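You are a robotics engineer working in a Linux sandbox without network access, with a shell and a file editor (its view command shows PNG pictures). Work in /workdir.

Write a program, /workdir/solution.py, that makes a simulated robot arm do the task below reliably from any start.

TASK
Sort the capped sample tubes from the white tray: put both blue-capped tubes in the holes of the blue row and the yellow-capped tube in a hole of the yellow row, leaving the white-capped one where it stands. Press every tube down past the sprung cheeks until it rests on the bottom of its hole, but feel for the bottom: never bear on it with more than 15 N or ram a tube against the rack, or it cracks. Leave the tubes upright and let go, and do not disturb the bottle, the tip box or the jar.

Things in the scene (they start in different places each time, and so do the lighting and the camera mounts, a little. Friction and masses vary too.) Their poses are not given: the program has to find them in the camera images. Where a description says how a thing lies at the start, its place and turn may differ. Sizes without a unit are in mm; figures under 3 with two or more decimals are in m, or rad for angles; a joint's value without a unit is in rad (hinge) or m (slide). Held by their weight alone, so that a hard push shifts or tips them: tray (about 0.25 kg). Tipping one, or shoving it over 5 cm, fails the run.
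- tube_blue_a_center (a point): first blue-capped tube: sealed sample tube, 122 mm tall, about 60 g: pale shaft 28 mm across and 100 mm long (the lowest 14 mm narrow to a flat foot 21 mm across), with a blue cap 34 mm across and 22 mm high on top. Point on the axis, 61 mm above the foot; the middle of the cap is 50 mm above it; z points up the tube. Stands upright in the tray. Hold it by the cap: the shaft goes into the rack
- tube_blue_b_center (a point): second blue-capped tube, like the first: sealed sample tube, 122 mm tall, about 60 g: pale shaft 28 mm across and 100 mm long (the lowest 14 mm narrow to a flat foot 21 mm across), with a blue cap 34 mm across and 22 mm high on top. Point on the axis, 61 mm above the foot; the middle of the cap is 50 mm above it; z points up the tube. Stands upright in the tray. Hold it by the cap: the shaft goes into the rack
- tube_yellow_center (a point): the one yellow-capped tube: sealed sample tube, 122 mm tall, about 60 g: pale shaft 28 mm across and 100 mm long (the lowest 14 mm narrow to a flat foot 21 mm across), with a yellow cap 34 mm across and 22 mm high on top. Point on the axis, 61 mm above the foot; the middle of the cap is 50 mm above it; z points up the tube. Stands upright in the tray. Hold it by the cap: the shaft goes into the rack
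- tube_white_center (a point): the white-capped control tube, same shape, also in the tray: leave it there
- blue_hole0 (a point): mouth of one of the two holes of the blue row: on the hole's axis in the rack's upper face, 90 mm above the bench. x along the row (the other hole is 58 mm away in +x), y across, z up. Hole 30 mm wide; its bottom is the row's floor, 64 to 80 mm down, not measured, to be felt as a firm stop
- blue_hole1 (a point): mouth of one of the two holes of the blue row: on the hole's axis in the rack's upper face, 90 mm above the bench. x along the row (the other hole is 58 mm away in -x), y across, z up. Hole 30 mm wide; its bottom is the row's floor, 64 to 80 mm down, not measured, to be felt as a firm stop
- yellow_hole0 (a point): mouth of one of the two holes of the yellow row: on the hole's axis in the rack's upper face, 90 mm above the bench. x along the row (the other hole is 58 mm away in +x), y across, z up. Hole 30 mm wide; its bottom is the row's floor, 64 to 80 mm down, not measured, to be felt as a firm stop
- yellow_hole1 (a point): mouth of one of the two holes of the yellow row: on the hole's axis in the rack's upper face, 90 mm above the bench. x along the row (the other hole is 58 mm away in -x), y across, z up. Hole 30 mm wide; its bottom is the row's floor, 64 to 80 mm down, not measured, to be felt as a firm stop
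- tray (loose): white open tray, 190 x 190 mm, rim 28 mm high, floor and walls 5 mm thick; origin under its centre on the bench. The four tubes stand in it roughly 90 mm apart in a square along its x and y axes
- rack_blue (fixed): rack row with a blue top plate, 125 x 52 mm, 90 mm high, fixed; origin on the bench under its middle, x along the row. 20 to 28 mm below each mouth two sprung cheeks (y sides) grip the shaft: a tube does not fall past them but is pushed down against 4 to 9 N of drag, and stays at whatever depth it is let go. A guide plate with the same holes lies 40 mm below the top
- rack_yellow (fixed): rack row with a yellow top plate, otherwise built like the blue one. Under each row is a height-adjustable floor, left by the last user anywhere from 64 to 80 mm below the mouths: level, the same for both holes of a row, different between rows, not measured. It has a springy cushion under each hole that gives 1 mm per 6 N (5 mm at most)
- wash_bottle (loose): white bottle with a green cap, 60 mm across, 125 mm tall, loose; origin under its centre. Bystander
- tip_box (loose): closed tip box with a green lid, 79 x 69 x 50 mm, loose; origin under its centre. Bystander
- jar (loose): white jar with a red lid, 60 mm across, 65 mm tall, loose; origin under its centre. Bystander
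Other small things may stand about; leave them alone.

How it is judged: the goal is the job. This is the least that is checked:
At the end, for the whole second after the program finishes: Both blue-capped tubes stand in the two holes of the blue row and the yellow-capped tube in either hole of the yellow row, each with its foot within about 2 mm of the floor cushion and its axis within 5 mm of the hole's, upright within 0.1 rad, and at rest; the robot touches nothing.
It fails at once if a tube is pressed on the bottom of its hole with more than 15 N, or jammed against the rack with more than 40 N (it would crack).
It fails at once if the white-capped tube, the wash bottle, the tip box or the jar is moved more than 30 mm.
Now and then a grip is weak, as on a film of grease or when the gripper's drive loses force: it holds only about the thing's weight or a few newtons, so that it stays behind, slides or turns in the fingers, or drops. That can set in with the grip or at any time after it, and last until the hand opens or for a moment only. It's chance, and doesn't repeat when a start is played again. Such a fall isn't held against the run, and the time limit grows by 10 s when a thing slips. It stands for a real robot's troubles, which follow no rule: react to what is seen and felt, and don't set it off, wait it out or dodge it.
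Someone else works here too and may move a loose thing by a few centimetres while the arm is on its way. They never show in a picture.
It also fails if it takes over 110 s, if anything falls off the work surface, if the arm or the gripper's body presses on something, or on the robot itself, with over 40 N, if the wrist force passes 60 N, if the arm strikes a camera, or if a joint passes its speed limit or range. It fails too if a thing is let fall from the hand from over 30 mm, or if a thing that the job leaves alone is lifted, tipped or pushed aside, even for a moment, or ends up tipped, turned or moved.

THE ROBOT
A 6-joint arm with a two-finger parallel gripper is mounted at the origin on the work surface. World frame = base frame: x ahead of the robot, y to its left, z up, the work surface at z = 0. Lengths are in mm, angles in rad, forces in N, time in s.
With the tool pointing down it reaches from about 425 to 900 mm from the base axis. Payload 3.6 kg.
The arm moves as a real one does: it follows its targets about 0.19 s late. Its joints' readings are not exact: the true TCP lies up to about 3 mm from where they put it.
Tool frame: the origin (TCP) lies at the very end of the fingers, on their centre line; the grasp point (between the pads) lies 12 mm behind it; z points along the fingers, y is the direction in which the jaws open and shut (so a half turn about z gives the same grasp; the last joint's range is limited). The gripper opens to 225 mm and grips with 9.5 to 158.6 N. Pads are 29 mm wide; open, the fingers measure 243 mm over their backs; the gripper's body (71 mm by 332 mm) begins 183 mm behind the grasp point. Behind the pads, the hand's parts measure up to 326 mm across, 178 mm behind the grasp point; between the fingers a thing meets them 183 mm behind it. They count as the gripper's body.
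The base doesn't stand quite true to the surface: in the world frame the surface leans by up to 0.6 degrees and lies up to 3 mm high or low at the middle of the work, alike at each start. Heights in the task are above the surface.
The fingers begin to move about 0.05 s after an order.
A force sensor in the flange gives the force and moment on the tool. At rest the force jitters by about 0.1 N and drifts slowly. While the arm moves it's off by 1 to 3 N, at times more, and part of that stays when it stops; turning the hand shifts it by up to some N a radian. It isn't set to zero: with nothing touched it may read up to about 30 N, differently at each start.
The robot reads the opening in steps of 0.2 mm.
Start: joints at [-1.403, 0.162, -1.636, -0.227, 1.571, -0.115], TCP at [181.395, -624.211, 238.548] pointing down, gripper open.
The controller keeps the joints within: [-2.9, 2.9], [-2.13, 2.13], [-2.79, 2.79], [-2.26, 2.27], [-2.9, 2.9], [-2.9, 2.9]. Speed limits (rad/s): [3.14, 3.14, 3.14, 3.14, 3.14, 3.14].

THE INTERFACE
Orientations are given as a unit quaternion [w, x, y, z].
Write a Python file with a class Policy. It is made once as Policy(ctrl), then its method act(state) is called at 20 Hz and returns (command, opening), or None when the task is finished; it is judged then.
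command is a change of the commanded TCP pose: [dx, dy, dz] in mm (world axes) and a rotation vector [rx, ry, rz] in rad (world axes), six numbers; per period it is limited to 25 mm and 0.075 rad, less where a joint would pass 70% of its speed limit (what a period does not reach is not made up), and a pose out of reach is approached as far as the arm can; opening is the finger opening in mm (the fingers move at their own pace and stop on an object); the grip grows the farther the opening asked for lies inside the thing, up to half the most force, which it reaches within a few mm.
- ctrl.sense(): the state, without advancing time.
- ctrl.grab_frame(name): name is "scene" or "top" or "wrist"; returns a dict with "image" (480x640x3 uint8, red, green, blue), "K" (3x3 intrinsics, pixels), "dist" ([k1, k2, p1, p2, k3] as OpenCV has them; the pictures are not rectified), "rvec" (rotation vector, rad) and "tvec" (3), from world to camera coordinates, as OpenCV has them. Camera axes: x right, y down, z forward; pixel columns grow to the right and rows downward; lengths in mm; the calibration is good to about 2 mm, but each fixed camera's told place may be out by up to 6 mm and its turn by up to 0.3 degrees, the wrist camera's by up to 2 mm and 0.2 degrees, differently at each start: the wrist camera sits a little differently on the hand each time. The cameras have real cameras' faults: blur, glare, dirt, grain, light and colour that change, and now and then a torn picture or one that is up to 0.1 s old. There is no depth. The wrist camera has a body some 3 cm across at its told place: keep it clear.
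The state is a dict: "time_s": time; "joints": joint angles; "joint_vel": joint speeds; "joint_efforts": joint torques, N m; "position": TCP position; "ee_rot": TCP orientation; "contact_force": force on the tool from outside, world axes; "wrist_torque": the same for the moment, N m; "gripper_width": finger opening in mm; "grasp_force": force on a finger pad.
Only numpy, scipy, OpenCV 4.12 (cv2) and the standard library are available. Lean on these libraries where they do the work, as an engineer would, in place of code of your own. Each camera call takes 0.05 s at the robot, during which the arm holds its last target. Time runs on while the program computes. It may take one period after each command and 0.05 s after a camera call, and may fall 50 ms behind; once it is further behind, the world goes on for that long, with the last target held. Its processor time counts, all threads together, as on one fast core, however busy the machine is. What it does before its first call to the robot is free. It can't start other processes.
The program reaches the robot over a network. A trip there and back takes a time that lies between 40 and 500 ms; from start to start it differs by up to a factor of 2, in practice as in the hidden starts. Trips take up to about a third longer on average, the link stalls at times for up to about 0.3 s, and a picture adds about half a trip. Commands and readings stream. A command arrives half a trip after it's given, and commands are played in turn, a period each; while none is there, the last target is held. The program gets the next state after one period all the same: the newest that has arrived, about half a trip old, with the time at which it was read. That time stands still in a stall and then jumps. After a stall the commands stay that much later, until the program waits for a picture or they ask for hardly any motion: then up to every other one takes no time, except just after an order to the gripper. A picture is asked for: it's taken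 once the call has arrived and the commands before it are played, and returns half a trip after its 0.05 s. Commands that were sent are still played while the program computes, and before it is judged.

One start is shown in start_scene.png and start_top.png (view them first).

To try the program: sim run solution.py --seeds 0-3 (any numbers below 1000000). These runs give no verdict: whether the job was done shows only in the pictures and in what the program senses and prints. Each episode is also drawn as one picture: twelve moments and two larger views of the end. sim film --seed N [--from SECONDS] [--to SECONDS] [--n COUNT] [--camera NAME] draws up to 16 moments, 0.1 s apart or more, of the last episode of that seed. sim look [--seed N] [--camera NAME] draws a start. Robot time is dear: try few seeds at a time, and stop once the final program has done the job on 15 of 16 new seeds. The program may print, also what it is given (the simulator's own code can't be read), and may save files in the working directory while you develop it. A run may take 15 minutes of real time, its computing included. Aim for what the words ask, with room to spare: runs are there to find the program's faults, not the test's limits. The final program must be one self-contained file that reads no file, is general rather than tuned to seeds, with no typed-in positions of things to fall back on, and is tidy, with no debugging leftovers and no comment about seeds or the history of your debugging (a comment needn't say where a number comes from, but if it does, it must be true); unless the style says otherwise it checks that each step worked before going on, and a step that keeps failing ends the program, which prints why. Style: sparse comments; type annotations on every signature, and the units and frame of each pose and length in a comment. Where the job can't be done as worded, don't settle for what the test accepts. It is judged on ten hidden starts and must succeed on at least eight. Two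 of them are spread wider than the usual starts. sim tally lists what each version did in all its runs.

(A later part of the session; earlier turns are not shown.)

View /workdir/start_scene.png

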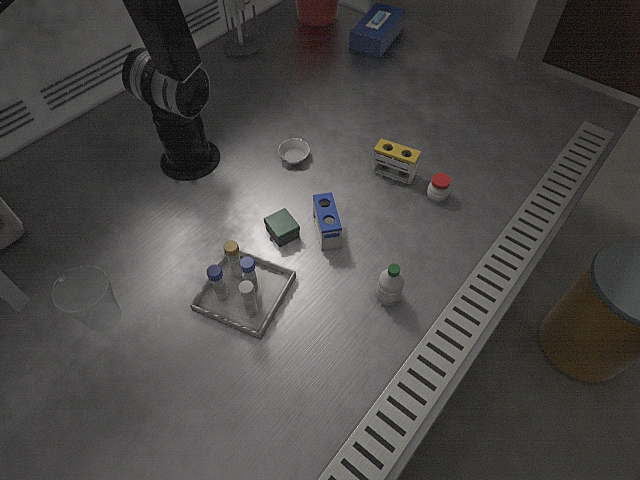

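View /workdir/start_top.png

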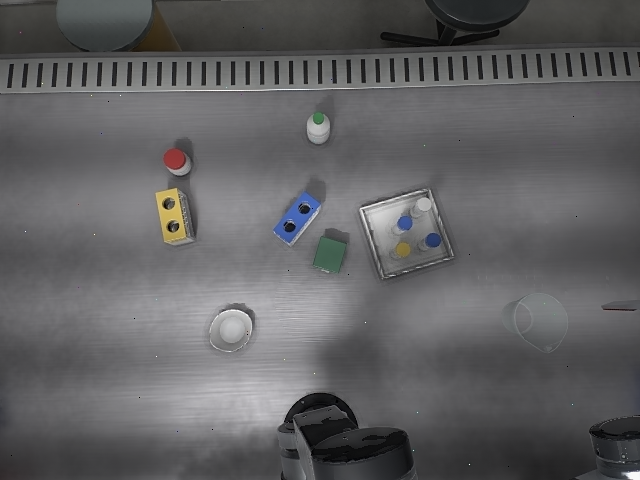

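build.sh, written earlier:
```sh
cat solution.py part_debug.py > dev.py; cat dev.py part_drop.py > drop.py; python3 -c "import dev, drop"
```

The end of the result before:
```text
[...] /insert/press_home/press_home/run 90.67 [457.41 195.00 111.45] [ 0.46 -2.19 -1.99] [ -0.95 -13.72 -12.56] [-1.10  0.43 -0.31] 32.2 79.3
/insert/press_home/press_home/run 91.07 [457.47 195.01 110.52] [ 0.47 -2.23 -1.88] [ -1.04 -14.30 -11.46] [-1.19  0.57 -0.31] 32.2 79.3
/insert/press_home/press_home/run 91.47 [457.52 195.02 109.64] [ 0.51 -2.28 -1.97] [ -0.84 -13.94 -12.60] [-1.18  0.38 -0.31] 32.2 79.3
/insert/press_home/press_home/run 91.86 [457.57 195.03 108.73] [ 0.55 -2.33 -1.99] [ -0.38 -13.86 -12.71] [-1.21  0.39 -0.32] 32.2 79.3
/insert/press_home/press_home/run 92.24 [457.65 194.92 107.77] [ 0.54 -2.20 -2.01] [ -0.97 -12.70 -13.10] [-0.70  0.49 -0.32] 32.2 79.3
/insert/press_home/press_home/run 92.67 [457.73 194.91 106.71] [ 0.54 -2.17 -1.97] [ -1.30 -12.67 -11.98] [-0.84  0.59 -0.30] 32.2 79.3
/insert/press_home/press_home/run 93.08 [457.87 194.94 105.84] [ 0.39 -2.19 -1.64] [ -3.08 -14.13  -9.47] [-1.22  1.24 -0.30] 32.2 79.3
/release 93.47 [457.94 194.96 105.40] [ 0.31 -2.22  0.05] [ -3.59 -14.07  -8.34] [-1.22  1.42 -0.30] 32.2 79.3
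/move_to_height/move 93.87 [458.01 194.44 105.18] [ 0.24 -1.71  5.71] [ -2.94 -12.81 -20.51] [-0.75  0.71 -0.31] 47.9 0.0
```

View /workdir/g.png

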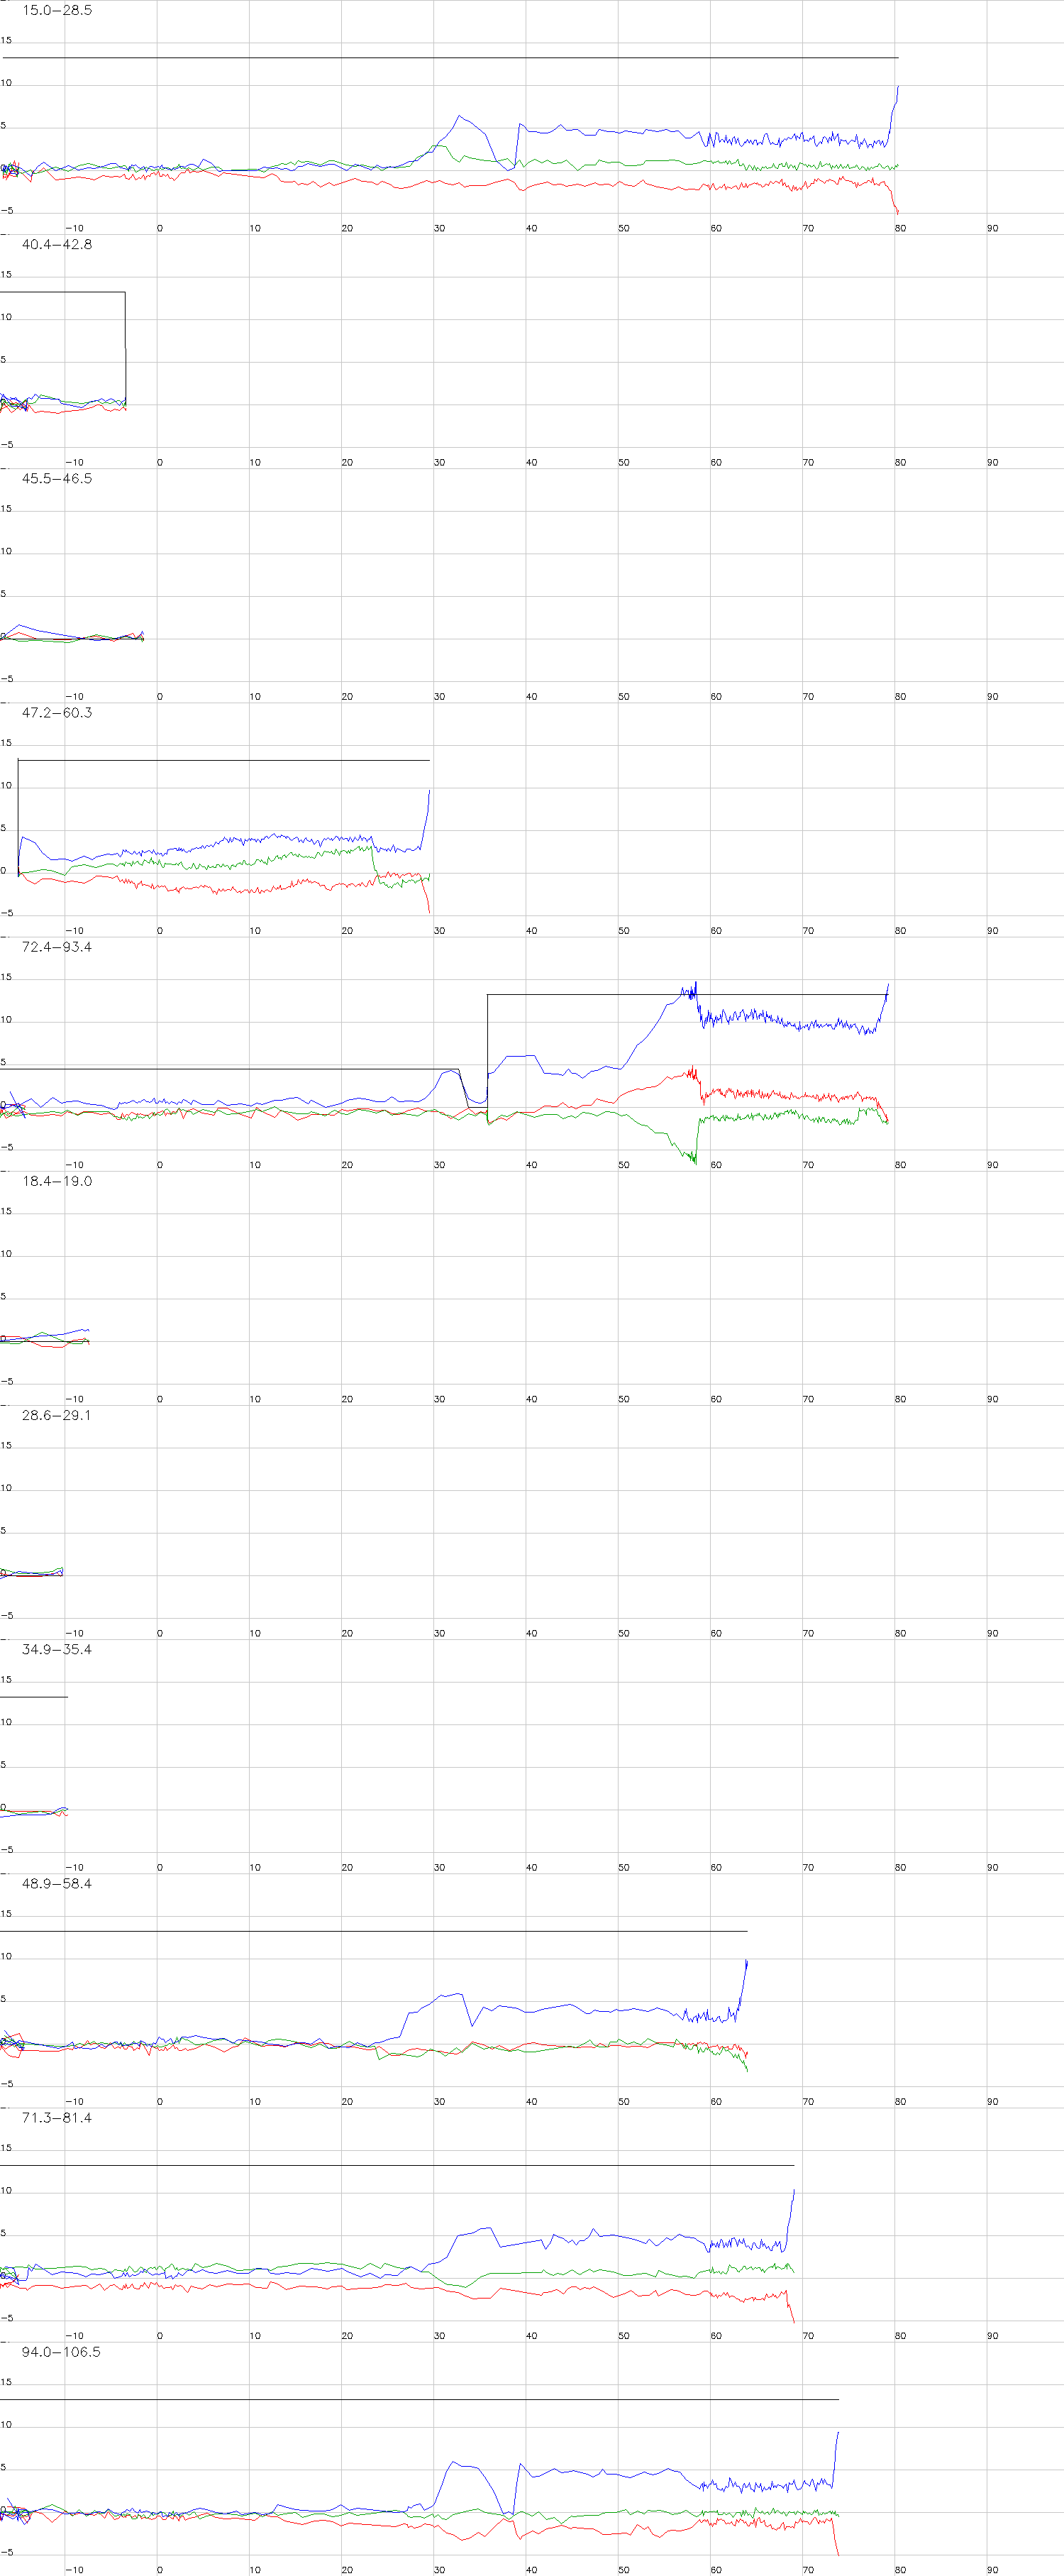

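```bash
cd /workdir && cat -n solution.py
```

```bash
cd /workdir && cat build.sh part_debug.py part_drop.py part_hole.py an.py lg.py peak.py; sim tally; ls d | tail -40
```

```text
     1	"""Sort capped sample tubes from a tray into the rack rows of their colour.
     2	
     3	Lengths are in mm, angles in rad, forces in N and times in s. Points are in the world (base)
     4	frame unless a comment says tool frame: origin at the fingertips, z along the fingers, y across
     5	the jaws, the wrist camera on the +x side.
     6	"""
     7	from __future__ import annotations
     8	
     9	from dataclasses import dataclass, field
    10	from typing import Any, Callable, Generator, Optional
    11	
    12	import cv2
    13	import numpy as np
    14	from scipy.ndimage import gaussian_filter1d, map_coordinates, maximum_filter
    15	from scipy.optimize import least_squares
    16	from scipy.signal.windows import tukey
    17	from scipy.spatial.transform import Rotation
    18	
    19	Array = np.ndarray
    20	Command = tuple[Array, float]  # pose change [mm, rad; world axes] and finger opening [mm]
    21	Steps = Generator[Command, None, Any]
    22	Outline = Callable[[Array], tuple[Array, Array]]  # parameters -> edge points [mm], outward normals
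    23	
    24	UP = np.array([0.0, 0.0, 1.0])
    25	PERIOD = 0.05  # s
    26	
    27	# Sizes of things [mm]; heights are above the bench
    28	TUBE_LENGTH, SHAFT_RADIUS, FOOT_RADIUS, TAPER_LENGTH = 122.0, 14.0, 10.5, 14.0
    29	CAP_RADIUS, CAP_FACE_RADIUS, CAP_HEIGHT = 17.0, 16.4, 22.0
    30	STANDING_TOP = 5.0 + TUBE_LENGTH  # of a tube in the tray
    31	RACK_HEIGHT, PLATE_HALF_LENGTH, PLATE_HALF_WIDTH = 90.0, 62.5, 26.0
    32	HOLE_RADIUS, HOLE_OFFSET = 15.0, 29.0
    33	PAD_HALF_WIDTH, FINGER_THICKNESS = 14.5, 9.0
    34	WORK_AREA = np.array([[250.0, -600.0], [900.0, 600.0]])  # opposite corners, world xy [mm]
    35	
    36	
    37	class Failure(Exception):
    38	    """A step keeps failing, so the job ends."""
    39	
    40	
    41	def heading(yaw: float | Array) -> Array:
    42	    """Level unit vector(s) at yaw [rad] from world x."""
    43	    return np.stack([np.cos(yaw), np.sin(yaw), np.zeros_like(yaw, float)], axis=-1)
    44	
    45	
    46	def bearing(point: Array) -> float:
    47	    """Yaw [rad] of a point or direction from world x."""
    48	    return float(np.arctan2(point[1], point[0]))
    49	
    50	
    51	def wrap(angle: float, period: float = 2 * np.pi) -> float:
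    52	    return (angle + period / 2) % period - period / 2
    53	
    54	
    55	def unit(vectors: Array) -> Array:
    56	    return vectors / np.linalg.norm(vectors, axis=-1, keepdims=True)
    57	
    58	
    59	def at_height(point: Array, height: float) -> Array:
    60	    return np.array([point[0], point[1], height])
    61	
    62	
    63	def apart(a: Array, b: Array) -> float:
    64	    """Level distance [mm] between two points."""
    65	    return float(np.linalg.norm(a[:2] - b[:2]))
    66	
    67	
    68	def around(point: Array, reach: float) -> Array:
    69	    """Opposite corners, world xy [mm], of the work area within reach [mm] of a point."""
    70	    return np.clip([point[:2] - reach, point[:2] + reach], *WORK_AREA)
    71	
    72	
    73	def circle(count: int) -> Array:
    74	    """Level unit vectors evenly spread round a turn."""
    75	    return heading(np.linspace(0, 2 * np.pi, count, endpoint=False))
    76	
    77	
    78	@dataclass
    79	class Rack:
    80	    colour: str
    81	    pose: Array  # world x, y [mm] and the row's yaw [rad], which points away from the base
    82	    empty: bool = True
    83	    floor: float = 0.0  # depth [mm] at which a tube has met the bottom, once known
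    84	
    85	    @property
    86	    def yaw(self) -> float:
    87	        return float(self.pose[2])
    88	
    89	    def mouth(self, side: int) -> Array:
    90	        """Mouth, world [mm], of the hole nearer the base (side -1) or farther from it (+1)."""
    91	        return at_height(self.pose, RACK_HEIGHT) + side * HOLE_OFFSET * heading(self.yaw)
    92	
    93	    def covers(self, points: Array) -> Array:
    94	        """Whether world points [mm] lie over the plate."""
    95	        offsets = points - self.mouth(0)
    96	        return ((np.abs(offsets @ heading(self.yaw)) < PLATE_HALF_LENGTH)
    97	                & (np.abs(offsets @ heading(self.yaw + np.pi / 2)) < PLATE_HALF_WIDTH))
    98	
    99	
   100	# ---------------------------------------------------------------- seeing
   101	
   102	OPEN_ROWS = 345  # the gripper's body hides the wrist picture below this pixel row
   103	
   104	
   105	class View:
   106	    """A white-balanced picture with its calibration."""
   107	
   108	    def __init__(self, frame: dict) -> None:
   109	        self.intrinsics = np.asarray(frame["K"], float)
   110	        self.distortion = np.ravel(frame["dist"]).astype(float)
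   111	        self.rotation = Rotation.from_rotvec(np.ravel(frame["rvec"]))  # world to camera
   112	        self.centre = -self.rotation.inv().apply(np.ravel(frame["tvec"]))  # world [mm]
   113	        image = frame["image"].astype(np.float32)
   114	        bench = np.median(image[:OPEN_ROWS:4, ::4].reshape(-1, 3), axis=0)
   115	        self.image = image * (100.0 / np.maximum(bench, 1.0))
   116	        red, green, blue = cv2.split(self.image)
   117	        self.paleness = np.minimum(np.minimum(red, green), blue)
   118	        self.chroma = {"blue": blue - (red + green) / 2, "yellow": (red + green) / 2 - blue}
   119	
   120	    def tint(self, colour: str) -> Array:
   121	        """How purely each pixel has the colour, whatever its brightness."""
   122	        red, green, blue = cv2.split(cv2.GaussianBlur(self.image, (0, 0), 1.0))
   123	        if colour == "blue":
   124	            excess = blue - np.maximum(red, green)
   125	        else:
   126	            excess = np.minimum(red, green) - blue - 0.4 * np.abs(red - green)
   127	        return np.clip(excess / ((red + green + blue) / 3 + 30), 0.0, 0.25)
   128	
   129	    def busyness(self) -> Array:
   130	        """Relative change of colour per pixel, which is low on the bare bench."""
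   131	        logs = cv2.GaussianBlur(np.log(self.image + 15), (0, 0), 1.3)
   132	        return np.hypot(*np.gradient(logs, axis=(0, 1))).max(2)
   133	
   134	    def project(self, points: Array) -> Array:
   135	        """Pixels of world points [mm]; unlike cv2.projectPoints it forms no Jacobians, so it suits whole grids."""
   136	        local = (points - self.centre) @ self.rotation.as_matrix().T
   137	        xy = local[..., :2] / local[..., 2:]
   138	        r2 = np.minimum((xy**2).sum(-1, keepdims=True), 1.7)
   139	        k1, k2, p1, p2, k3 = self.distortion
   140	        tangential = 2 * xy * (xy @ [p2, p1])[..., None] + r2 * [p2, p1]
   141	        distorted = xy * (1 + r2 * (k1 + r2 * (k2 + r2 * k3))) + tangential
   142	        return distorted * np.diag(self.intrinsics)[:2] + self.intrinsics[:2, 2]
   143	
   144	    def level_map(self, layer: Array, area: Array, height: float, step: float) -> tuple[Array, Array]:
   145	        """A layer resampled every step [mm] on a level plane, and the world point [mm] of each cell."""
   146	        x, y = np.mgrid[area[0, 0]:area[1, 0] + 1:step, area[0, 1]:area[1, 1] + 1:step]
   147	        cells = np.stack([x, y, np.full_like(x, height)], axis=-1)
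   148	        return cv2.remap(layer, self.project(cells).astype(np.float32), None, cv2.INTER_LINEAR), cells
   149	
   150	    def image_normals(self, points: Array, normals: Array) -> tuple[Array, Array]:
   151	        """Pixels of outline points [mm] and the outward unit directions there in the picture."""
   152	        pixels = self.project(points)
   153	        along = unit(self.project(points + np.cross(normals, unit(points - self.centre))) - pixels)
   154	        across = along[:, ::-1] * [-1, 1]
   155	        outward = ((self.project(points + normals) - pixels) * across).sum(1, keepdims=True)
   156	        return pixels, across * np.sign(outward)
   157	
   158	
   159	def sample(layer: Array, pixels: Array) -> Array:
   160	    return map_coordinates(layer, [pixels[..., 1], pixels[..., 0]], order=1, mode="nearest")
   161	
   162	
   163	def match(level: Array, template: Array) -> Array:
   164	    """Correlation of a tint map with a template centred on each cell; the dither makes faint patterns score low."""
   165	    template = cv2.GaussianBlur(template.astype(np.float32), (0, 0), 0.7)
   166	    padded = np.pad(level, len(template) // 2)
   167	    dither = 0.02 * (np.indices(padded.shape).sum(0) % 2).astype(np.float32)
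   168	    return cv2.matchTemplate(padded + dither, template, cv2.TM_CCOEFF_NORMED)
   169	
   170	
   171	def fit_outline(view: View, layer: Array, outline: Outline, guess: Array, spread: Array,
   172	                reach: float) -> tuple[Array, float]:
   173	    """Fit an outline to where the layer falls off, searching reach [px] either way.
   174	
   175	    Returns the parameters and the share of the outline that lies on an edge.
   176	    """
   177	    params = guess
   178	    for span in (reach, 2.5, 2.0):
   179	        pixels, normals = view.image_normals(*outline(params))
   180	        offsets = np.arange(-span - 2, span + 2.01, 0.2)
   181	        rays = pixels[:, None] + normals[:, None] * offsets[:, None]
   182	        side = (normals[:, ::-1] * [-1, 1])[:, None]
   183	        profiles = sum(sample(layer, rays + k * side) for k in (-1, 0, 1))
   184	        slopes = -gaussian_filter1d(profiles, 4, axis=1, order=1)[:, 10:-10]
   185	        edges = pixels + normals * offsets[10:-10][slopes.argmax(1), None]
   186	        strong = slopes.max(1) > 0.2 * np.percentile(slopes.max(1), 75)
   187	
   188	        def misfit(p: Array) -> Array:
   189	            return ((view.project(outline(p)[0]) - edges) * normals).sum(1)[strong]
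   190	
   191	        params = least_squares(lambda p: np.r_[misfit(p) / 0.4, (p - guess) / spread], params,
   192	                               loss="cauchy", x_scale=spread, ftol=1e-4).x
   193	    return params, float((np.abs(misfit(params)) < 0.8).sum() / len(strong))
   194	
   195	
   196	def plate_outline(pose: Array) -> tuple[Array, Array]:
   197	    """Edges, world [mm], of a rack's top plate at pose = world x, y [mm], yaw [rad]."""
   198	    along, across = np.linspace(-56, 56, 24), np.linspace(-20, 20, 10)
   199	    ring = np.exp(1j * np.linspace(0, 2 * np.pi, 20, endpoint=False))
   200	    points = np.r_[along + 1j * PLATE_HALF_WIDTH, PLATE_HALF_LENGTH + 1j * across, HOLE_OFFSET + HOLE_RADIUS * ring]
   201	    normals = np.r_[np.full(24, 1j), np.ones(10), -ring]
   202	    points, normals = (np.r_[z, -z] * np.exp(1j * pose[2]) for z in (points, normals))
   203	    return (np.c_[points.real + pose[0], points.imag + pose[1], np.full(len(points), RACK_HEIGHT)],
   204	            heading(np.angle(normals)))
   205	
   206	
   207	def find_rack(view: View, colour: str) -> tuple[Rack, float]:
   208	    """The best match for a rack's plate in the work area, and its score."""
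   209	    step = 4.0  # mm
   210	    level, cells = view.level_map(view.tint(colour), WORK_AREA, RACK_HEIGHT, step)
   211	    x, y = np.mgrid[-20:21, -20:21] * step
   212	    found = []
   213	    for yaw in np.linspace(0, np.pi, 24, endpoint=False):
   214	        local = (x + 1j * y) * np.exp(-1j * yaw)
   215	        u, v = np.abs(local.real), np.abs(local.imag)
   216	        plate = (u < PLATE_HALF_LENGTH) & (v < PLATE_HALF_WIDTH) & (np.hypot(u - HOLE_OFFSET, v) > HOLE_RADIUS)
   217	        _, score, _, (col, row) = cv2.minMaxLoc(match(level, plate))
   218	        outward = bearing(cells[row, col])
   219	        found.append((Rack(colour, np.r_[cells[row, col, :2], outward + wrap(yaw - outward, np.pi)]), score))
   220	    return max(found, key=lambda candidate: candidate[1])
   221	
   222	
   223	def fit_rack(view: View, rack: Rack, last_row: float) -> tuple[Array, float]:
   224	    """Refined pose of a rack from the part of its plate above a pixel row, below which the hand hides it."""
   225	    seen = view.project(plate_outline(rack.pose)[0])[:, 1] < last_row
   226	    if seen.sum() < 30:
   227	        return rack.pose, 0.0
   228	    return fit_outline(view, view.chroma[rack.colour], lambda p: tuple(a[seen] for a in plate_outline(p)),
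   229	                       rack.pose, np.array([20.0, 20.0, 0.2]), 9.0)
   230	
   231	
   232	def hole_is_filled(view: View, rack: Rack, side: int) -> bool:
   233	    """Whether a cap hides a hole's mouth from above."""
   234	    tint = view.tint(rack.colour)
   235	    across = (HOLE_RADIUS + PLATE_HALF_WIDTH) / 2 * heading(rack.yaw + np.pi / 2)
   236	    left, hole, right = (np.median(sample(tint, view.project(rack.mouth(side) + k * across + 3 * circle(8))))
   237	                         for k in (1, 0, -1))
   238	    return bool(hole > 0.5 * max(left, right))
   239	
   240	
   241	def tint_off_rack(view: View, rack: Rack, tops: list[Array]) -> Array:
   242	    """The tint of a rack's colour without the rack, the tubes in it, or the caps at tops, world [mm]."""
   243	    tint = view.tint(rack.colour)
   244	    ring, plate = (CAP_RADIUS + 5) * circle(12), plate_outline(rack.pose)[0]
   245	    columns = [(rack.mouth(side) + 60 * UP, 60) for side in (-1, 1)] + [(top, CAP_HEIGHT) for top in tops]
   246	    solids = [np.r_[top + ring, top + ring - height * UP] for top, height in columns]
   247	    solids.append(np.vstack([plate + 6 * edge for edge in (*circle(8), -UP)]))
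   248	    for solid in solids:
   249	        cv2.fillConvexPoly(tint, cv2.convexHull(np.rint(view.project(solid)).astype(np.int32)), 0)
   250	    return tint
   251	
   252	
   253	def find_discs(view: View, rack: Rack, area: Array) -> list[Array]:
   254	    """Rough tops, world [mm], of what look like caps of a rack's colour outside it, clearest first."""
   255	    step, below_top = 3.0, 4.0  # mm
   256	    level, cells = view.level_map(tint_off_rack(view, rack, []), area, STANDING_TOP - below_top, step)
   257	    score = match(level, np.hypot(*np.mgrid[-11:12, -11:12] * step) < CAP_RADIUS + 1)
   258	    found = (score == maximum_filter(score, 9)) & (score > 0.75)
   259	    return list(cells[found][np.argsort(-score[found])] + below_top * UP)
   260	
   261	
   262	def far_rim(view: View, top: Array) -> Array:
   263	    """Directions round a cap's top, world [mm], on the side where the top face is the silhouette."""
   264	    return heading(bearing(top - view.centre) + np.linspace(-1.9, 1.9, 30))
   265	
   266	
   267	def find_caps(view: View, rack: Rack, area: Array) -> list[Array]:
   268	    """Tops, world [mm], of the discs that are as round and as large as the cap of a standing tube."""
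   269	    caps = []
   270	    for top in find_discs(view, rack, area)[:4]:
   271	        normals = far_rim(view, top)
   272	        fit, share = fit_outline(view, view.chroma[rack.colour],
   273	                                 lambda p: (at_height(p, STANDING_TOP) + p[2] * normals, normals),
   274	                                 at_height(top, CAP_FACE_RADIUS), np.full(3, 10.0), 5.0)
< truncated lines 275-743 >
...(yield from self.stand_up(rack, lying, find_shaft(view, lying), spot))
   744	            caps = [cap for cap in caps if apart(cap, place) < 170]
   745	            if caps:
   746	                cap = min(caps, key=lambda c: apart(c, rack.mouth(0)))
   747	                others = [c for r in self.racks.values() for c in find_discs(view, r, area)]
   748	                others = [c for c in others + [find_white_cap(view, around(cap, 110))] if apart(c, cap) > 25]
   749	                arm.opening = OPEN_WIDTH
   750	                yield from arm.move(at_height(cap, HOVER_HEIGHT), pointing_down(clear_yaw(cap, others)))
   751	                return cap if apart(cap, self.tray) < 160 else at_height(cap, TUBE_LENGTH)
   752	        raise Failure(f"no {rack.colour} tube is to be seen")
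   753	
   754	    def grip_cap(self, rack: Rack, cap: Array) -> Steps:
   755	        """Close in on a cap's top, world [mm], from just above it; returns the tube as Held, or None."""
   756	        arm, level_axes = self.arm, np.eye(3)[:2]
   757	        for _ in range(TRIES):
   758	            view = yield from arm.look()
   759	            near = [c for c in find_discs(view, rack, around(cap, 50)) if apart(c, cap) < 15]
   760	            if not near:
   761	                self.report(f"the {rack.colour} tube is no longer where it was")
   762	                return None
   763	            cap, _ = fit_cap(view, rack.colour, at_height(near[0], cap[2]), level_axes)
   764	            above = at_height(cap - arm.target.rotation.apply([0, self.jaw_centre, 0]), HOVER_HEIGHT)
   765	            yield from arm.move(above)
   766	            yield from arm.move_to_height(cap[2] - GRIP_DEPTH, pace=0.5)
   767	            view = yield from arm.grip()
   768	            pose = arm.pose_in(view)
   769	            top, share = fit_cap(view, rack.colour, at_height(pose.position, cap[2]), level_axes)
   770	            top = pose.to_tool(top if share > 0.5 else cap)
   771	            if arm.holds_firmly() and abs(top[0]) < 7:
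   772	                self.jaw_centre = top[1]
   773	                return Held(top, top + [0, 0, TUBE_LENGTH])
   774	            self.report(f"poor grip ({arm.state['grasp_force']:.0f} N), gripping again")
   775	            missed = not arm.holds()
   776	            yield from arm.release()
   777	            yield from arm.move(above, pace=0.5)
   778	            if missed:
   779	                self.dropped = True
   780	                return None
   781	        raise Failure(f"the {rack.colour} cap cannot be gripped firmly")
   782	
   783	    # ------------------------------------------------------------ inserting
   784	
   785	    def insert(self, rack: Rack, side: int, held: Held) -> Steps:
   786	        """Carry the tube to its hole and press it home; returns False if it is lost on the way."""
   787	        arm = self.arm
   788	        for _ in range(3):
   789	            if not (yield from self.line_up(rack, side, held)):
   790	                return False
   791	            zero = yield from arm.come_to_rest()
   792	            level = arm.target.position[2] - (arm.target.to_world(held.foot)[2] - RACK_HEIGHT)
   793	            outcome = yield from self.press_home(rack, Press(arm, level, zero, max(FREE_DEPTH, rack.floor - FLOOR_MARGIN)))
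   794	            if outcome != "blocked":
   795	                return outcome == "bottom"
   796	            self.report("the tube is blocked, lining it up again")
   797	            yield from arm.move_to_height(level + APPROACH_GAP, pace=0.08)
   798	        raise Failure(f"the {rack.colour} tube will not go down its hole")
   799	
   800	    def line_up(self, rack: Rack, side: int, held: Held) -> Steps:
   801	        """Bring the tube upright just above its hole, by sight; returns False if it is lost."""
   802	        arm = self.arm
   803	        # A little short of the hole, the cap is seen against the bench and not against the plate of its own colour.
   804	        short = at_height(rack.mouth(side) - 15 * heading(rack.yaw), TRAVEL_HEIGHT)
   805	        if not ((yield from arm.lift(TRAVEL_HEIGHT))
   806	                and (yield from arm.move(short, pointing_down(rack.yaw), go_on=arm.holds))):
   807	            return False
   808	        view = yield from arm.look(settle=9)
   809	        if not arm.holds():
   810	            return False
   811	        self.measure_slide(view, rack, held)
   812	        self.measure_rack(view, rack, held)
   813	        # A little beyond the hole, the shaft hides it and its tip is seen against solid plate.
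   814	        beyond = 14 * heading(rack.yaw)
   815	        for attempt in range(TRIES):
   816	            yield from self.hold_above(rack.mouth(side) + beyond, rack.yaw, held)
   817	            view = yield from arm.look()
   818	            if not arm.holds():
   819	                return False
   820	            pose = arm.pose_in(view)
   821	            self.measure_rack(view, rack, held)
   822	            foot, share = fit_foot(view, rack.colour, pose.to_world(held.top), pose.to_world(held.foot))
   823	            if share > 0.5:
   824	                held.foot = pose.to_tool(foot)
   825	            if (share > 0.5 or attempt > 0) and apart(pose.to_world(held.foot), rack.mouth(side) + beyond) < 4.0:
   826	                yield from self.hold_above(rack.mouth(side), rack.yaw, held)
   827	                return True
   828	        raise Failure(f"the {rack.colour} tube cannot be lined up with its hole")
   829	
   830	    def measure_slide(self, view: View, rack: Rack, held: Held) -> None:
   831	        pose = self.arm.pose_in(view)
   832	        top, share = fit_cap(view, rack.colour, pose.to_world(held.top), pose.rotation.apply(np.eye(3)[1:]), 9.0)
   833	        slide = pose.to_tool(top)[2] - held.top[2]  # towards the fingertips [mm]
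   834	        if share > 0.4 and slide > 3.0:
   835	            self.report(f"the tube has slid {slide:.0f} mm in the fingers")
   836	            held.top, held.foot = held.top + [0, 0, slide], held.foot + [0, 0, slide]
   837	
   838	    def measure_rack(self, view: View, rack: Rack, held: Optional[Held]) -> None:
   839	        """Refine the pose of a rack while it is still empty."""
   840	        if rack.empty:
   841	            last_row = OPEN_ROWS
   842	            if held is not None:
   843	                last_row = view.project(self.arm.pose_in(view).to_world(held.foot + [SHAFT_RADIUS, 0, 0]))[1] - 3
   844	            pose, share = fit_rack(view, rack, last_row)
   845	            if share > 0.55:
   846	                rack.pose = pose
   847	
   848	    def hold_above(self, point: Array, yaw: float, held: Held) -> Steps:
   849	        """Hold the tube upright with its foot just above a world point [mm], the hand at yaw [rad]."""
   850	        down = pointing_down(yaw)
   851	        rotation = Rotation.align_vectors([UP], [down.apply(unit(held.top - held.foot))])[0] * down
   852	        yield from self.arm.move(point + APPROACH_GAP * UP - rotation.apply(held.foot), rotation, pace=0.7)
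   853	
   854	    def press_home(self, rack: Rack, press: Press) -> Steps:
   855	        """Press to the bottom, gripping afresh if the cap slides; returns "bottom", "blocked" or "lost"."""
   856	        arm = self.arm
   857	        for _ in range(TRIES):
   858	            outcome = yield from press.run()
   859	            felt = arm.state["position"][2]
   860	            if outcome == "bottom":
   861	                self.report(f"bottom felt {press.depth(felt):.1f} mm down, after {press.drag:.1f} N of drag")
   862	                rack.empty = False
   863	                if not press.slid:
   864	                    rack.floor = press.depth(felt)
   865	            if outcome in ("bottom", "blocked", "lost"):
   866	                yield from arm.step((felt - arm.target.position[2]) * UP)
   867	                return outcome
   868	            self.report("the cap slides in the fingers, gripping again")
   869	            press.slid = True
   870	            yield from arm.release()
   871	            if outcome == "too low":
   872	                yield from arm.move_to_height(felt + 14, pace=0.3)
   873	            yield from arm.grip()
   874	        raise Failure("the cap keeps sliding in the fingers")
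   875	
   876	    def press_dropped(self, rack: Rack, side: int) -> Steps:
   877	        """Press home a tube that has dropped into its hole; returns False if there is none."""
   878	        arm = self.arm
   879	        yield from arm.release()
   880	        yield from arm.move_to_height(TRAVEL_HEIGHT)
   881	        yield from arm.move(at_height(rack.mouth(side), TRAVEL_HEIGHT), pointing_down(rack.yaw))
   882	        if not hole_is_filled((yield from arm.look()), rack, side):
   883	            return False
   884	        deepest = CHEEK_DEPTH + 19  # how far a fall may drive it into the cheeks [mm]
   885	        height = RACK_HEIGHT - deepest + TUBE_LENGTH - 0.6 * GRIP_DEPTH  # world z [mm]
   886	        jaws = arm.target.rotation.apply([0, self.jaw_centre, 0])
   887	        yield from arm.move(at_height(rack.mouth(side) - jaws, height), pace=0.4)
   888	        zero = yield from arm.come_to_rest()
   889	        yield from arm.grip()
   890	        outcome = yield from self.press_home(rack, Press(arm, height + deepest, zero, past_cheeks=True, slid=True))
   891	        if outcome == "blocked":
   892	            raise Failure(f"the dropped {rack.colour} tube will not go down its hole")
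   893	        return outcome == "bottom"
   894	
   895	    # ------------------------------------------------------------ standing a fallen tube up
   896	
   897	    def stand_up(self, rack: Rack, cap: Array, yaw: float, spot: Array) -> Steps:
   898	        """Stand a lying tube (cap, world [mm]; yaw to its foot [rad]) on a clear spot; returns its top, or None."""
   899	        arm = self.arm
   900	        self.report(f"standing up a fallen {rack.colour} tube")
   901	        yaw = yield from self.lay_at(rack, cap, yaw, spot)
   902	        if yaw is None:
   903	            return None
   904	        cap = at_height(spot - 45 * heading(yaw), CAP_RADIUS)
   905	        yield from arm.move_to_height(50, pace=0.5)
   906	        yield from arm.move(at_height(cap, 70), across_lying(spot, yaw, LEAN))
   907	        cap = find_lying_cap((yield from arm.look()), rack, around(cap, 50), [])
   908	        if cap is None:
   909	            return None
   910	        yield from arm.move(at_height(cap + 6 * heading(yaw), 50))
   911	        if not (yield from self.grip_lying(LEANING_GRIP_HEIGHT, bare=True)):
   912	            return None
   913	        axis = np.cos(LYING_PITCH) * heading(yaw) - np.sin(LYING_PITCH) * UP
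   914	        foot = arm.target.to_tool(cap + (TUBE_LENGTH - CAP_HEIGHT / 2) * axis)
   915	        rotation = Rotation.align_vectors([-UP], [axis])[0] * arm.target.rotation
   916	        standing = spot - rotation.apply(foot)
   917	        if not ((yield from arm.lift(70))
   918	                and (yield from arm.move(standing + 30 * UP, rotation, go_on=arm.holds))):
   919	            return None
   920	        yield from arm.move(standing + 7 * UP, pace=0.4)
   921	        yield from arm.feel_down(standing[2] - 12)
   922	        yield from arm.wait(3)
   923	        yield from arm.release()
   924	        yield from arm.move_to_height(HOVER_HEIGHT + 15, pace=0.4)
   925	        yield from arm.move(at_height(spot, HOVER_HEIGHT), across_lying(spot, yaw))
   926	        return at_height(spot, TUBE_LENGTH)
   927	
   928	    def lay_at(self, rack: Rack, cap: Array, yaw: float, spot: Array) -> Steps:
   929	        """Move a lying tube to a spot, world [mm], where the hand can lean; returns its yaw [rad], or None."""
   930	        arm = self.arm
   931	        if not 330 < np.hypot(*cap[:2]) < 870:
   932	            raise Failure(f"the fallen {rack.colour} tube is out of reach")
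   933	        # Seen from along its axis, a tube that leans on something is not displaced across the jaws.
   934	        for _ in range(TRIES):
   935	            middle = cap + 45 * heading(yaw)
   936	            yield from arm.move(at_height(middle, CLEAR_HEIGHT), across_lying(middle, yaw))
   937	            view = yield from arm.look()
   938	            last, cap = cap, find_lying_cap(view, rack, around(cap, 70), find_caps(view, rack, around(cap, 110)))
   939	            if cap is None:
   940	                return None
   941	            yaw = find_shaft(view, cap)
   942	            if abs((cap - last) @ heading(yaw + np.pi / 2)) < 6 and abs(arm.target.rotation.apply([0, 1, 0]) @ heading(yaw)) < 0.2:
   943	                break
   944	        distance, bare = find_finger_room(view, cap, yaw, list(self.racks.values()))
   945	        point = cap + distance * heading(yaw)
   946	        arm.opening = OPEN_WIDTH - (4 if distance == 0 else 8)
   947	        squared = Rotation.from_rotvec(wrap(yaw - bearing(arm.target.rotation.apply([1, 0, 0])), np.pi) * UP)
   948	        yield from arm.move(at_height(point, CLEAR_HEIGHT - 20), squared * arm.target.rotation)
   949	        while arm.state["gripper_width"] > arm.opening + 45:
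   950	            yield from arm.wait(1)
   951	        if not (yield from self.grip_lying(LYING_GRIP_HEIGHT, bare)):
   952	            return None
   953	        # Lying square to the line from the base, the tube can be gripped and stood up without folding the arm.
   954	        twist = arm.target.twist()
   955	        turn = bearing(spot) + np.copysign(np.pi / 2 - 0.05, twist) - bearing(point) - twist
   956	        yaw += turn
   957	        over = at_height(spot + (distance - 45) * heading(yaw), CLEAR_HEIGHT)
   958	        if not ((yield from arm.lift(CLEAR_HEIGHT))
   959	                and (yield from arm.move(over, Rotation.from_rotvec(turn * UP) * arm.target.rotation, go_on=arm.holds))):
   960	            return None
   961	        yield from arm.move_to_height(LYING_GRIP_HEIGHT + 6, pace=0.6)
   962	        yield from arm.wait(5)
   963	        yield from arm.release()
   964	        return yaw
   965	
   966	    def grip_lying(self, height: float, bare: bool) -> Steps:
   967	        """Lower the fingers round a lying tube to a world height [mm] and grip it; returns whether that worked."""
   968	        arm = self.arm
   969	        yield from arm.move_to_height(height + 7 if bare else 33, pace=0.5)
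   970	        if (yield from arm.feel_down(height)):
   971	            yield from arm.step(1.5 * UP)
   972	        opening = arm.opening
   973	        for _ in range(3):
   974	            yield from arm.grip()
   975	            if arm.holds_firmly() or not arm.holds():
   976	                break
   977	            yield from arm.release()
   978	            arm.opening = opening
   979	        return arm.holds_firmly()
```

```text
cat solution.py part_debug.py > dev.py; cat dev.py part_drop.py > drop.py; python3 -c "import dev, drop"
cat dev.py part_hole.py > hole.py


import pickle, os, time
np.set_printoptions(precision=2, suppress=True, linewidth=200)
_Base = Policy
class _Ctrl:
    def __init__(s, c): s.c = c; s.fr = []
    def sense(s): return s.c.sense()
    def grab_frame(s, n):
        f = s.c.grab_frame(n); g = dict(f); g['st'] = s.c.sense(); g['name'] = n; g['tag'] = '%s %.1f' % (n, g['st']['time_s']); s.fr.append(g); return f
def _wrap(name):
    fn = globals()[name]
    def w(*a, **k):
        r = fn(*a, **k); NOTES.append((len(CT[0].fr) - 1, name, r)); return r
    globals()[name] = w
NOTES = []; CT = []
for _n in ('fit_cap', 'fit_foot', 'fit_rack', 'find_rack', 'hole_is_filled', 'find_caps','find_discs', 'find_white_cap', 'find_lying_cap','find_shaft','find_finger_room','find_clear_spot'):
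    if _n in globals(): _wrap(_n)
class Policy(_Base):
    def __init__(s, ctrl):
        s.c = _Ctrl(ctrl); CT[:] = [s.c]; NOTES.clear(); s.log = []; s.msgs = []; super().__init__(s.c)
        s.fn = '/workdir/d/r_%d_%d.pkl' % (time.time() % 1e6, abs(s.arm.state['contact_force'][0]) * 100)
    def report(s, t): s.msgs.append((s.arm.state['time_s'], t)); super().report(t)
    def act(s, st):
        try: o = super().act(st)
        except Exception:
            import traceback; print(traceback.format_exc()); o = None
        g = s.steps; tag = ''
        while g is not None and getattr(g, 'gi_frame', None):
            if g.__name__ not in ('step', 'wait', 'job', 'sort_tube'): tag += '/' + g.__name__
            g = g.gi_yieldfrom
        s.log.append((tag, st, s.arm.target.position.copy()))
        if o is None or st['time_s'] > 108 and len(s.log) % 40 == 0 or np.linalg.norm(st["contact_force"] - s.log[0][1]["contact_force"]) > 32:
            pickle.dump(dict(frames=s.c.fr, log=s.log, notes=NOTES, msgs=s.msgs), open(s.fn, 'wb'))
            if o is None: print(s.fn)
        return o

# Test rig: opens the fingers once, at a random moment of a carry, to stand in for a drop.
_P2=Policy
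class Policy(_P2):
    def __init__(s,ctrl):
        super().__init__(ctrl); s.rng=np.random.default_rng(int(abs(s.arm.state['contact_force'][1])*1000)); s.which=s.rng.integers(3); s.when=s.rng.uniform(*WINDOW); s.n=-1; s.k=None; s.done=False
    def insert(s,*a):
        s.n+=1
        if s.n==s.which: s.k=0
        return (yield from super().insert(*a))
    def act(s,st):
        o=super().act(st)
        if o is not None and s.k is not None:
            s.k+=1
            if 0<=s.k-int(s.when*20)<5:
                if not s.done: print('TEST DROP tube',s.which,'at',st['time_s'],s.arm.target.position); s.done=True
                o=(o[0],40.)
        return o
WINDOW=(1.8,4.2)

# Test rig: opens the fingers once while the foot is at the mouth of its hole.
_P2=Policy
class Policy(_P2):
    k=None; n=0; fired=False
    def press_home(s,rack,press):
        s.n+=1; s.press=press if s.n==2 else None
        return (yield from super().press_home(rack,press))
    press=None
    def act(s,st):
        o=super().act(st)
        if s.press is not None and s.k is None and s.press.depth(st['position'][2])>-3: s.k=0; print('TEST DROP in hole',st['time_s'])
        if o is not None and s.k is not None:
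            s.k+=1
            if s.k<7: o=(o[0],40.)
        return o
import pickle,sys,numpy as np,cv2
np.set_printoptions(precision=2,suppress=True,linewidth=200)
D=pickle.load(open(sys.argv[1],'rb')); L=D['log']
if 'p' in sys.argv[2]:
    last=None
    for tag,st,p in L:
        if tag!=last: print('%.1f %s'%(st['time_s'],tag)); last=tag
if 'n' in sys.argv[2]:
    for i,n,r in D['notes']: print(i,D['frames'][i]['tag'],n,r)
if 'g' in sys.argv[2]:
    # force vs height of each press
    segs=[];cur=[]
    for l in L:
        if 'press_home' in l[0] or 'come_to_rest' in l[0]: cur.append(l)
        elif cur: segs.append(cur); cur=[]
    ims=[]
    for s in segs:
        im=np.full((330,1500,3),255,np.uint8); f0=np.mean([l[1]['contact_force'] for l in s[:5]],0); z0=s[4][1]['position'][2]
        for f in range(-5,21,5): cv2.line(im,(0,240-f*12),(1500,240-f*12),(200,200,200)); cv2.putText(im,str(f),(0,240-f*12),0,.4,(0,0,0))
        for d in range(-10,100,10): cv2.line(im,((d+17)*13,0),((d+17)*13,330),(200,200,200)); cv2.putText(im,str(d),((d+17)*13,325),0,.4,(0,0,0))
        for k,c in enumerate([(0,0,255),(0,160,0),(255,0,0)]):
            pts=np.array([[(z0-l[1]['position'][2]+2)*13,240-12*(l[1]['contact_force'][k]-f0[k])] for l in s]).astype(np.int32); cv2.polylines(im,[pts],False,c)
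        pts=np.array([[(z0-l[1]['position'][2]+2)*13,240-2*l[1]['grasp_force']] for l in s]).astype(np.int32); cv2.polylines(im,[pts],False,(0,0,0))
        cv2.putText(im,'%.1f-%.1f'%(s[0][1]['time_s'],s[-1][1]['time_s']),(30,20),0,.6,(0,0,0)); ims.append(im)
    cv2.imwrite(sys.argv[3] if len(sys.argv)>3 else 'g.png',np.vstack(ims))
import pickle,sys,numpy as np
np.set_printoptions(precision=2,suppress=True,linewidth=200,floatmode='fixed')
L=pickle.load(open(sys.argv[1],'rb'))['log']; a,b,k=map(float,sys.argv[2:5])
for i,(tag,st,p) in enumerate(L):
    if a<=st['time_s']<=b and i%k==0: print(tag,'%.2f'%st['time_s'],st['position'],p-st['position'],st['contact_force'],st['wrist_torque'],'%.1f %.1f'%(st['gripper_width'],st['grasp_force']))
import pickle,sys,numpy as np
np.set_printoptions(precision=2,suppress=True,linewidth=200)
for fn in sys.argv[1:]:
    L=pickle.load(open(fn,'rb'))['log']; T=[l[0] for l in L]; Z=np.array([l[1]['position'][2] for l in L]); F=np.array([l[1]['contact_force'] for l in L]); C=np.array([l[2][2] for l in L]); t=np.array([l[1]['time_s'] for l in L])
    out=[]
    for i in range(1,len(L)-30):
        if T[i].endswith('release') and 'press_home' not in T[i] and 'press_home' in T[i-1]:
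            j=max(k for k in range(i) if 'come_to_rest' in T[k]); f0=F[j-4:j+1].mean(0); w=slice(i-5,i+14); k=i-5+np.argmax(F[w,2]); zp=Z[w].min()
            m=[q for q in range(j,i) if 2.5<Z[q]-zp<6]; drag=np.median(F[m,2])-f0[2]
            on=max(q for q in range(j,i) if F[q-1:q+2,2].mean()-f0[2]<drag+.7)
            ch=next((q for q in range(j,i) if F[q:q+3,2].min()-f0[2]>2),j)
            out.append('peak %.1f drag %.1f comp %.2f lat %.1f cheek-bottom %.1f t %.1f'%(F[k,2]-f0[2],drag,Z[on]-zp+.12,np.hypot(*(F[k]-f0)[:2]),Z[ch]-Z[on],t[i]-t[j]))
    print(fn[2:],' | '.join(out))
version 1, probe0.py: 1 runs, on seeds 1; peak wrist force 2 N, highest fall 0 mm, largest shift of a thing to be left alone 0 mm
version 2, probe1.py: 2 runs, on seeds 2-3; peak wrist force 5 N, highest fall 0 mm, largest shift of a thing to be left alone 0 mm
version 3, probe2.py: 1 runs, on seeds 4; peak wrist force 25 N, highest fall 0 mm, largest shift of a thing to be left alone 0 mm
version 4, dev.py: 2 runs, on seeds 4-5; peak wrist force 12 N, highest fall 0 mm, largest shift of a thing to be left alone 0 mm
version 5, dev.py: 6 runs, on seeds 6-11; peak wrist force 60 N, highest fall 0 mm, largest shift of a thing to be left alone 0 mm
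version 6, drop.py: 1 runs, on seeds 12; peak wrist force 10 N, highest fall 130 mm, largest shift of a thing to be left alone 0 mm
version 7, drop.py: 3 runs, on seeds 13-15; peak wrist force 11 N, highest fall 154 mm, largest shift of a thing to be left alone 168 mm
version 8, dev.py: 6 runs, on seeds 16-21; peak wrist force 16 N, highest fall 0 mm, largest shift of a thing to be left alone 0 mm
version 9, hole.py: 1 runs, on seeds 22; peak wrist force 19 N, highest fall 20 mm, largest shift of a thing to be left alone 0 mm
version 10, drop.py: 3 runs, on seeds 23-25; peak wrist force 54 N, highest fall 96 mm, largest shift of a thing to be left alone 0 mm
The program as it stands hasn't run.
p1_0.pkl
p1_1.pkl
p2_2.pkl
r_219668_1330.pkl
r_219668_250.pkl
r_219830_578.pkl
r_219831_26.pkl
r_219831_314.pkl
r_219831_581.pkl
r_219903_877.pkl
r_220095_472.pkl
r_220893_249.pkl
r_220893_293.pkl
r_220893_725.pkl
r_221152_1464.pkl
r_221152_480.pkl
r_221152_625.pkl
r_221152_648.pkl
r_221229_1249.pkl
r_221235_731.pkl
r_221406_479.pkl
r_221531_104.pkl
r_221531_207.pkl
r_221532_1520.pkl
```

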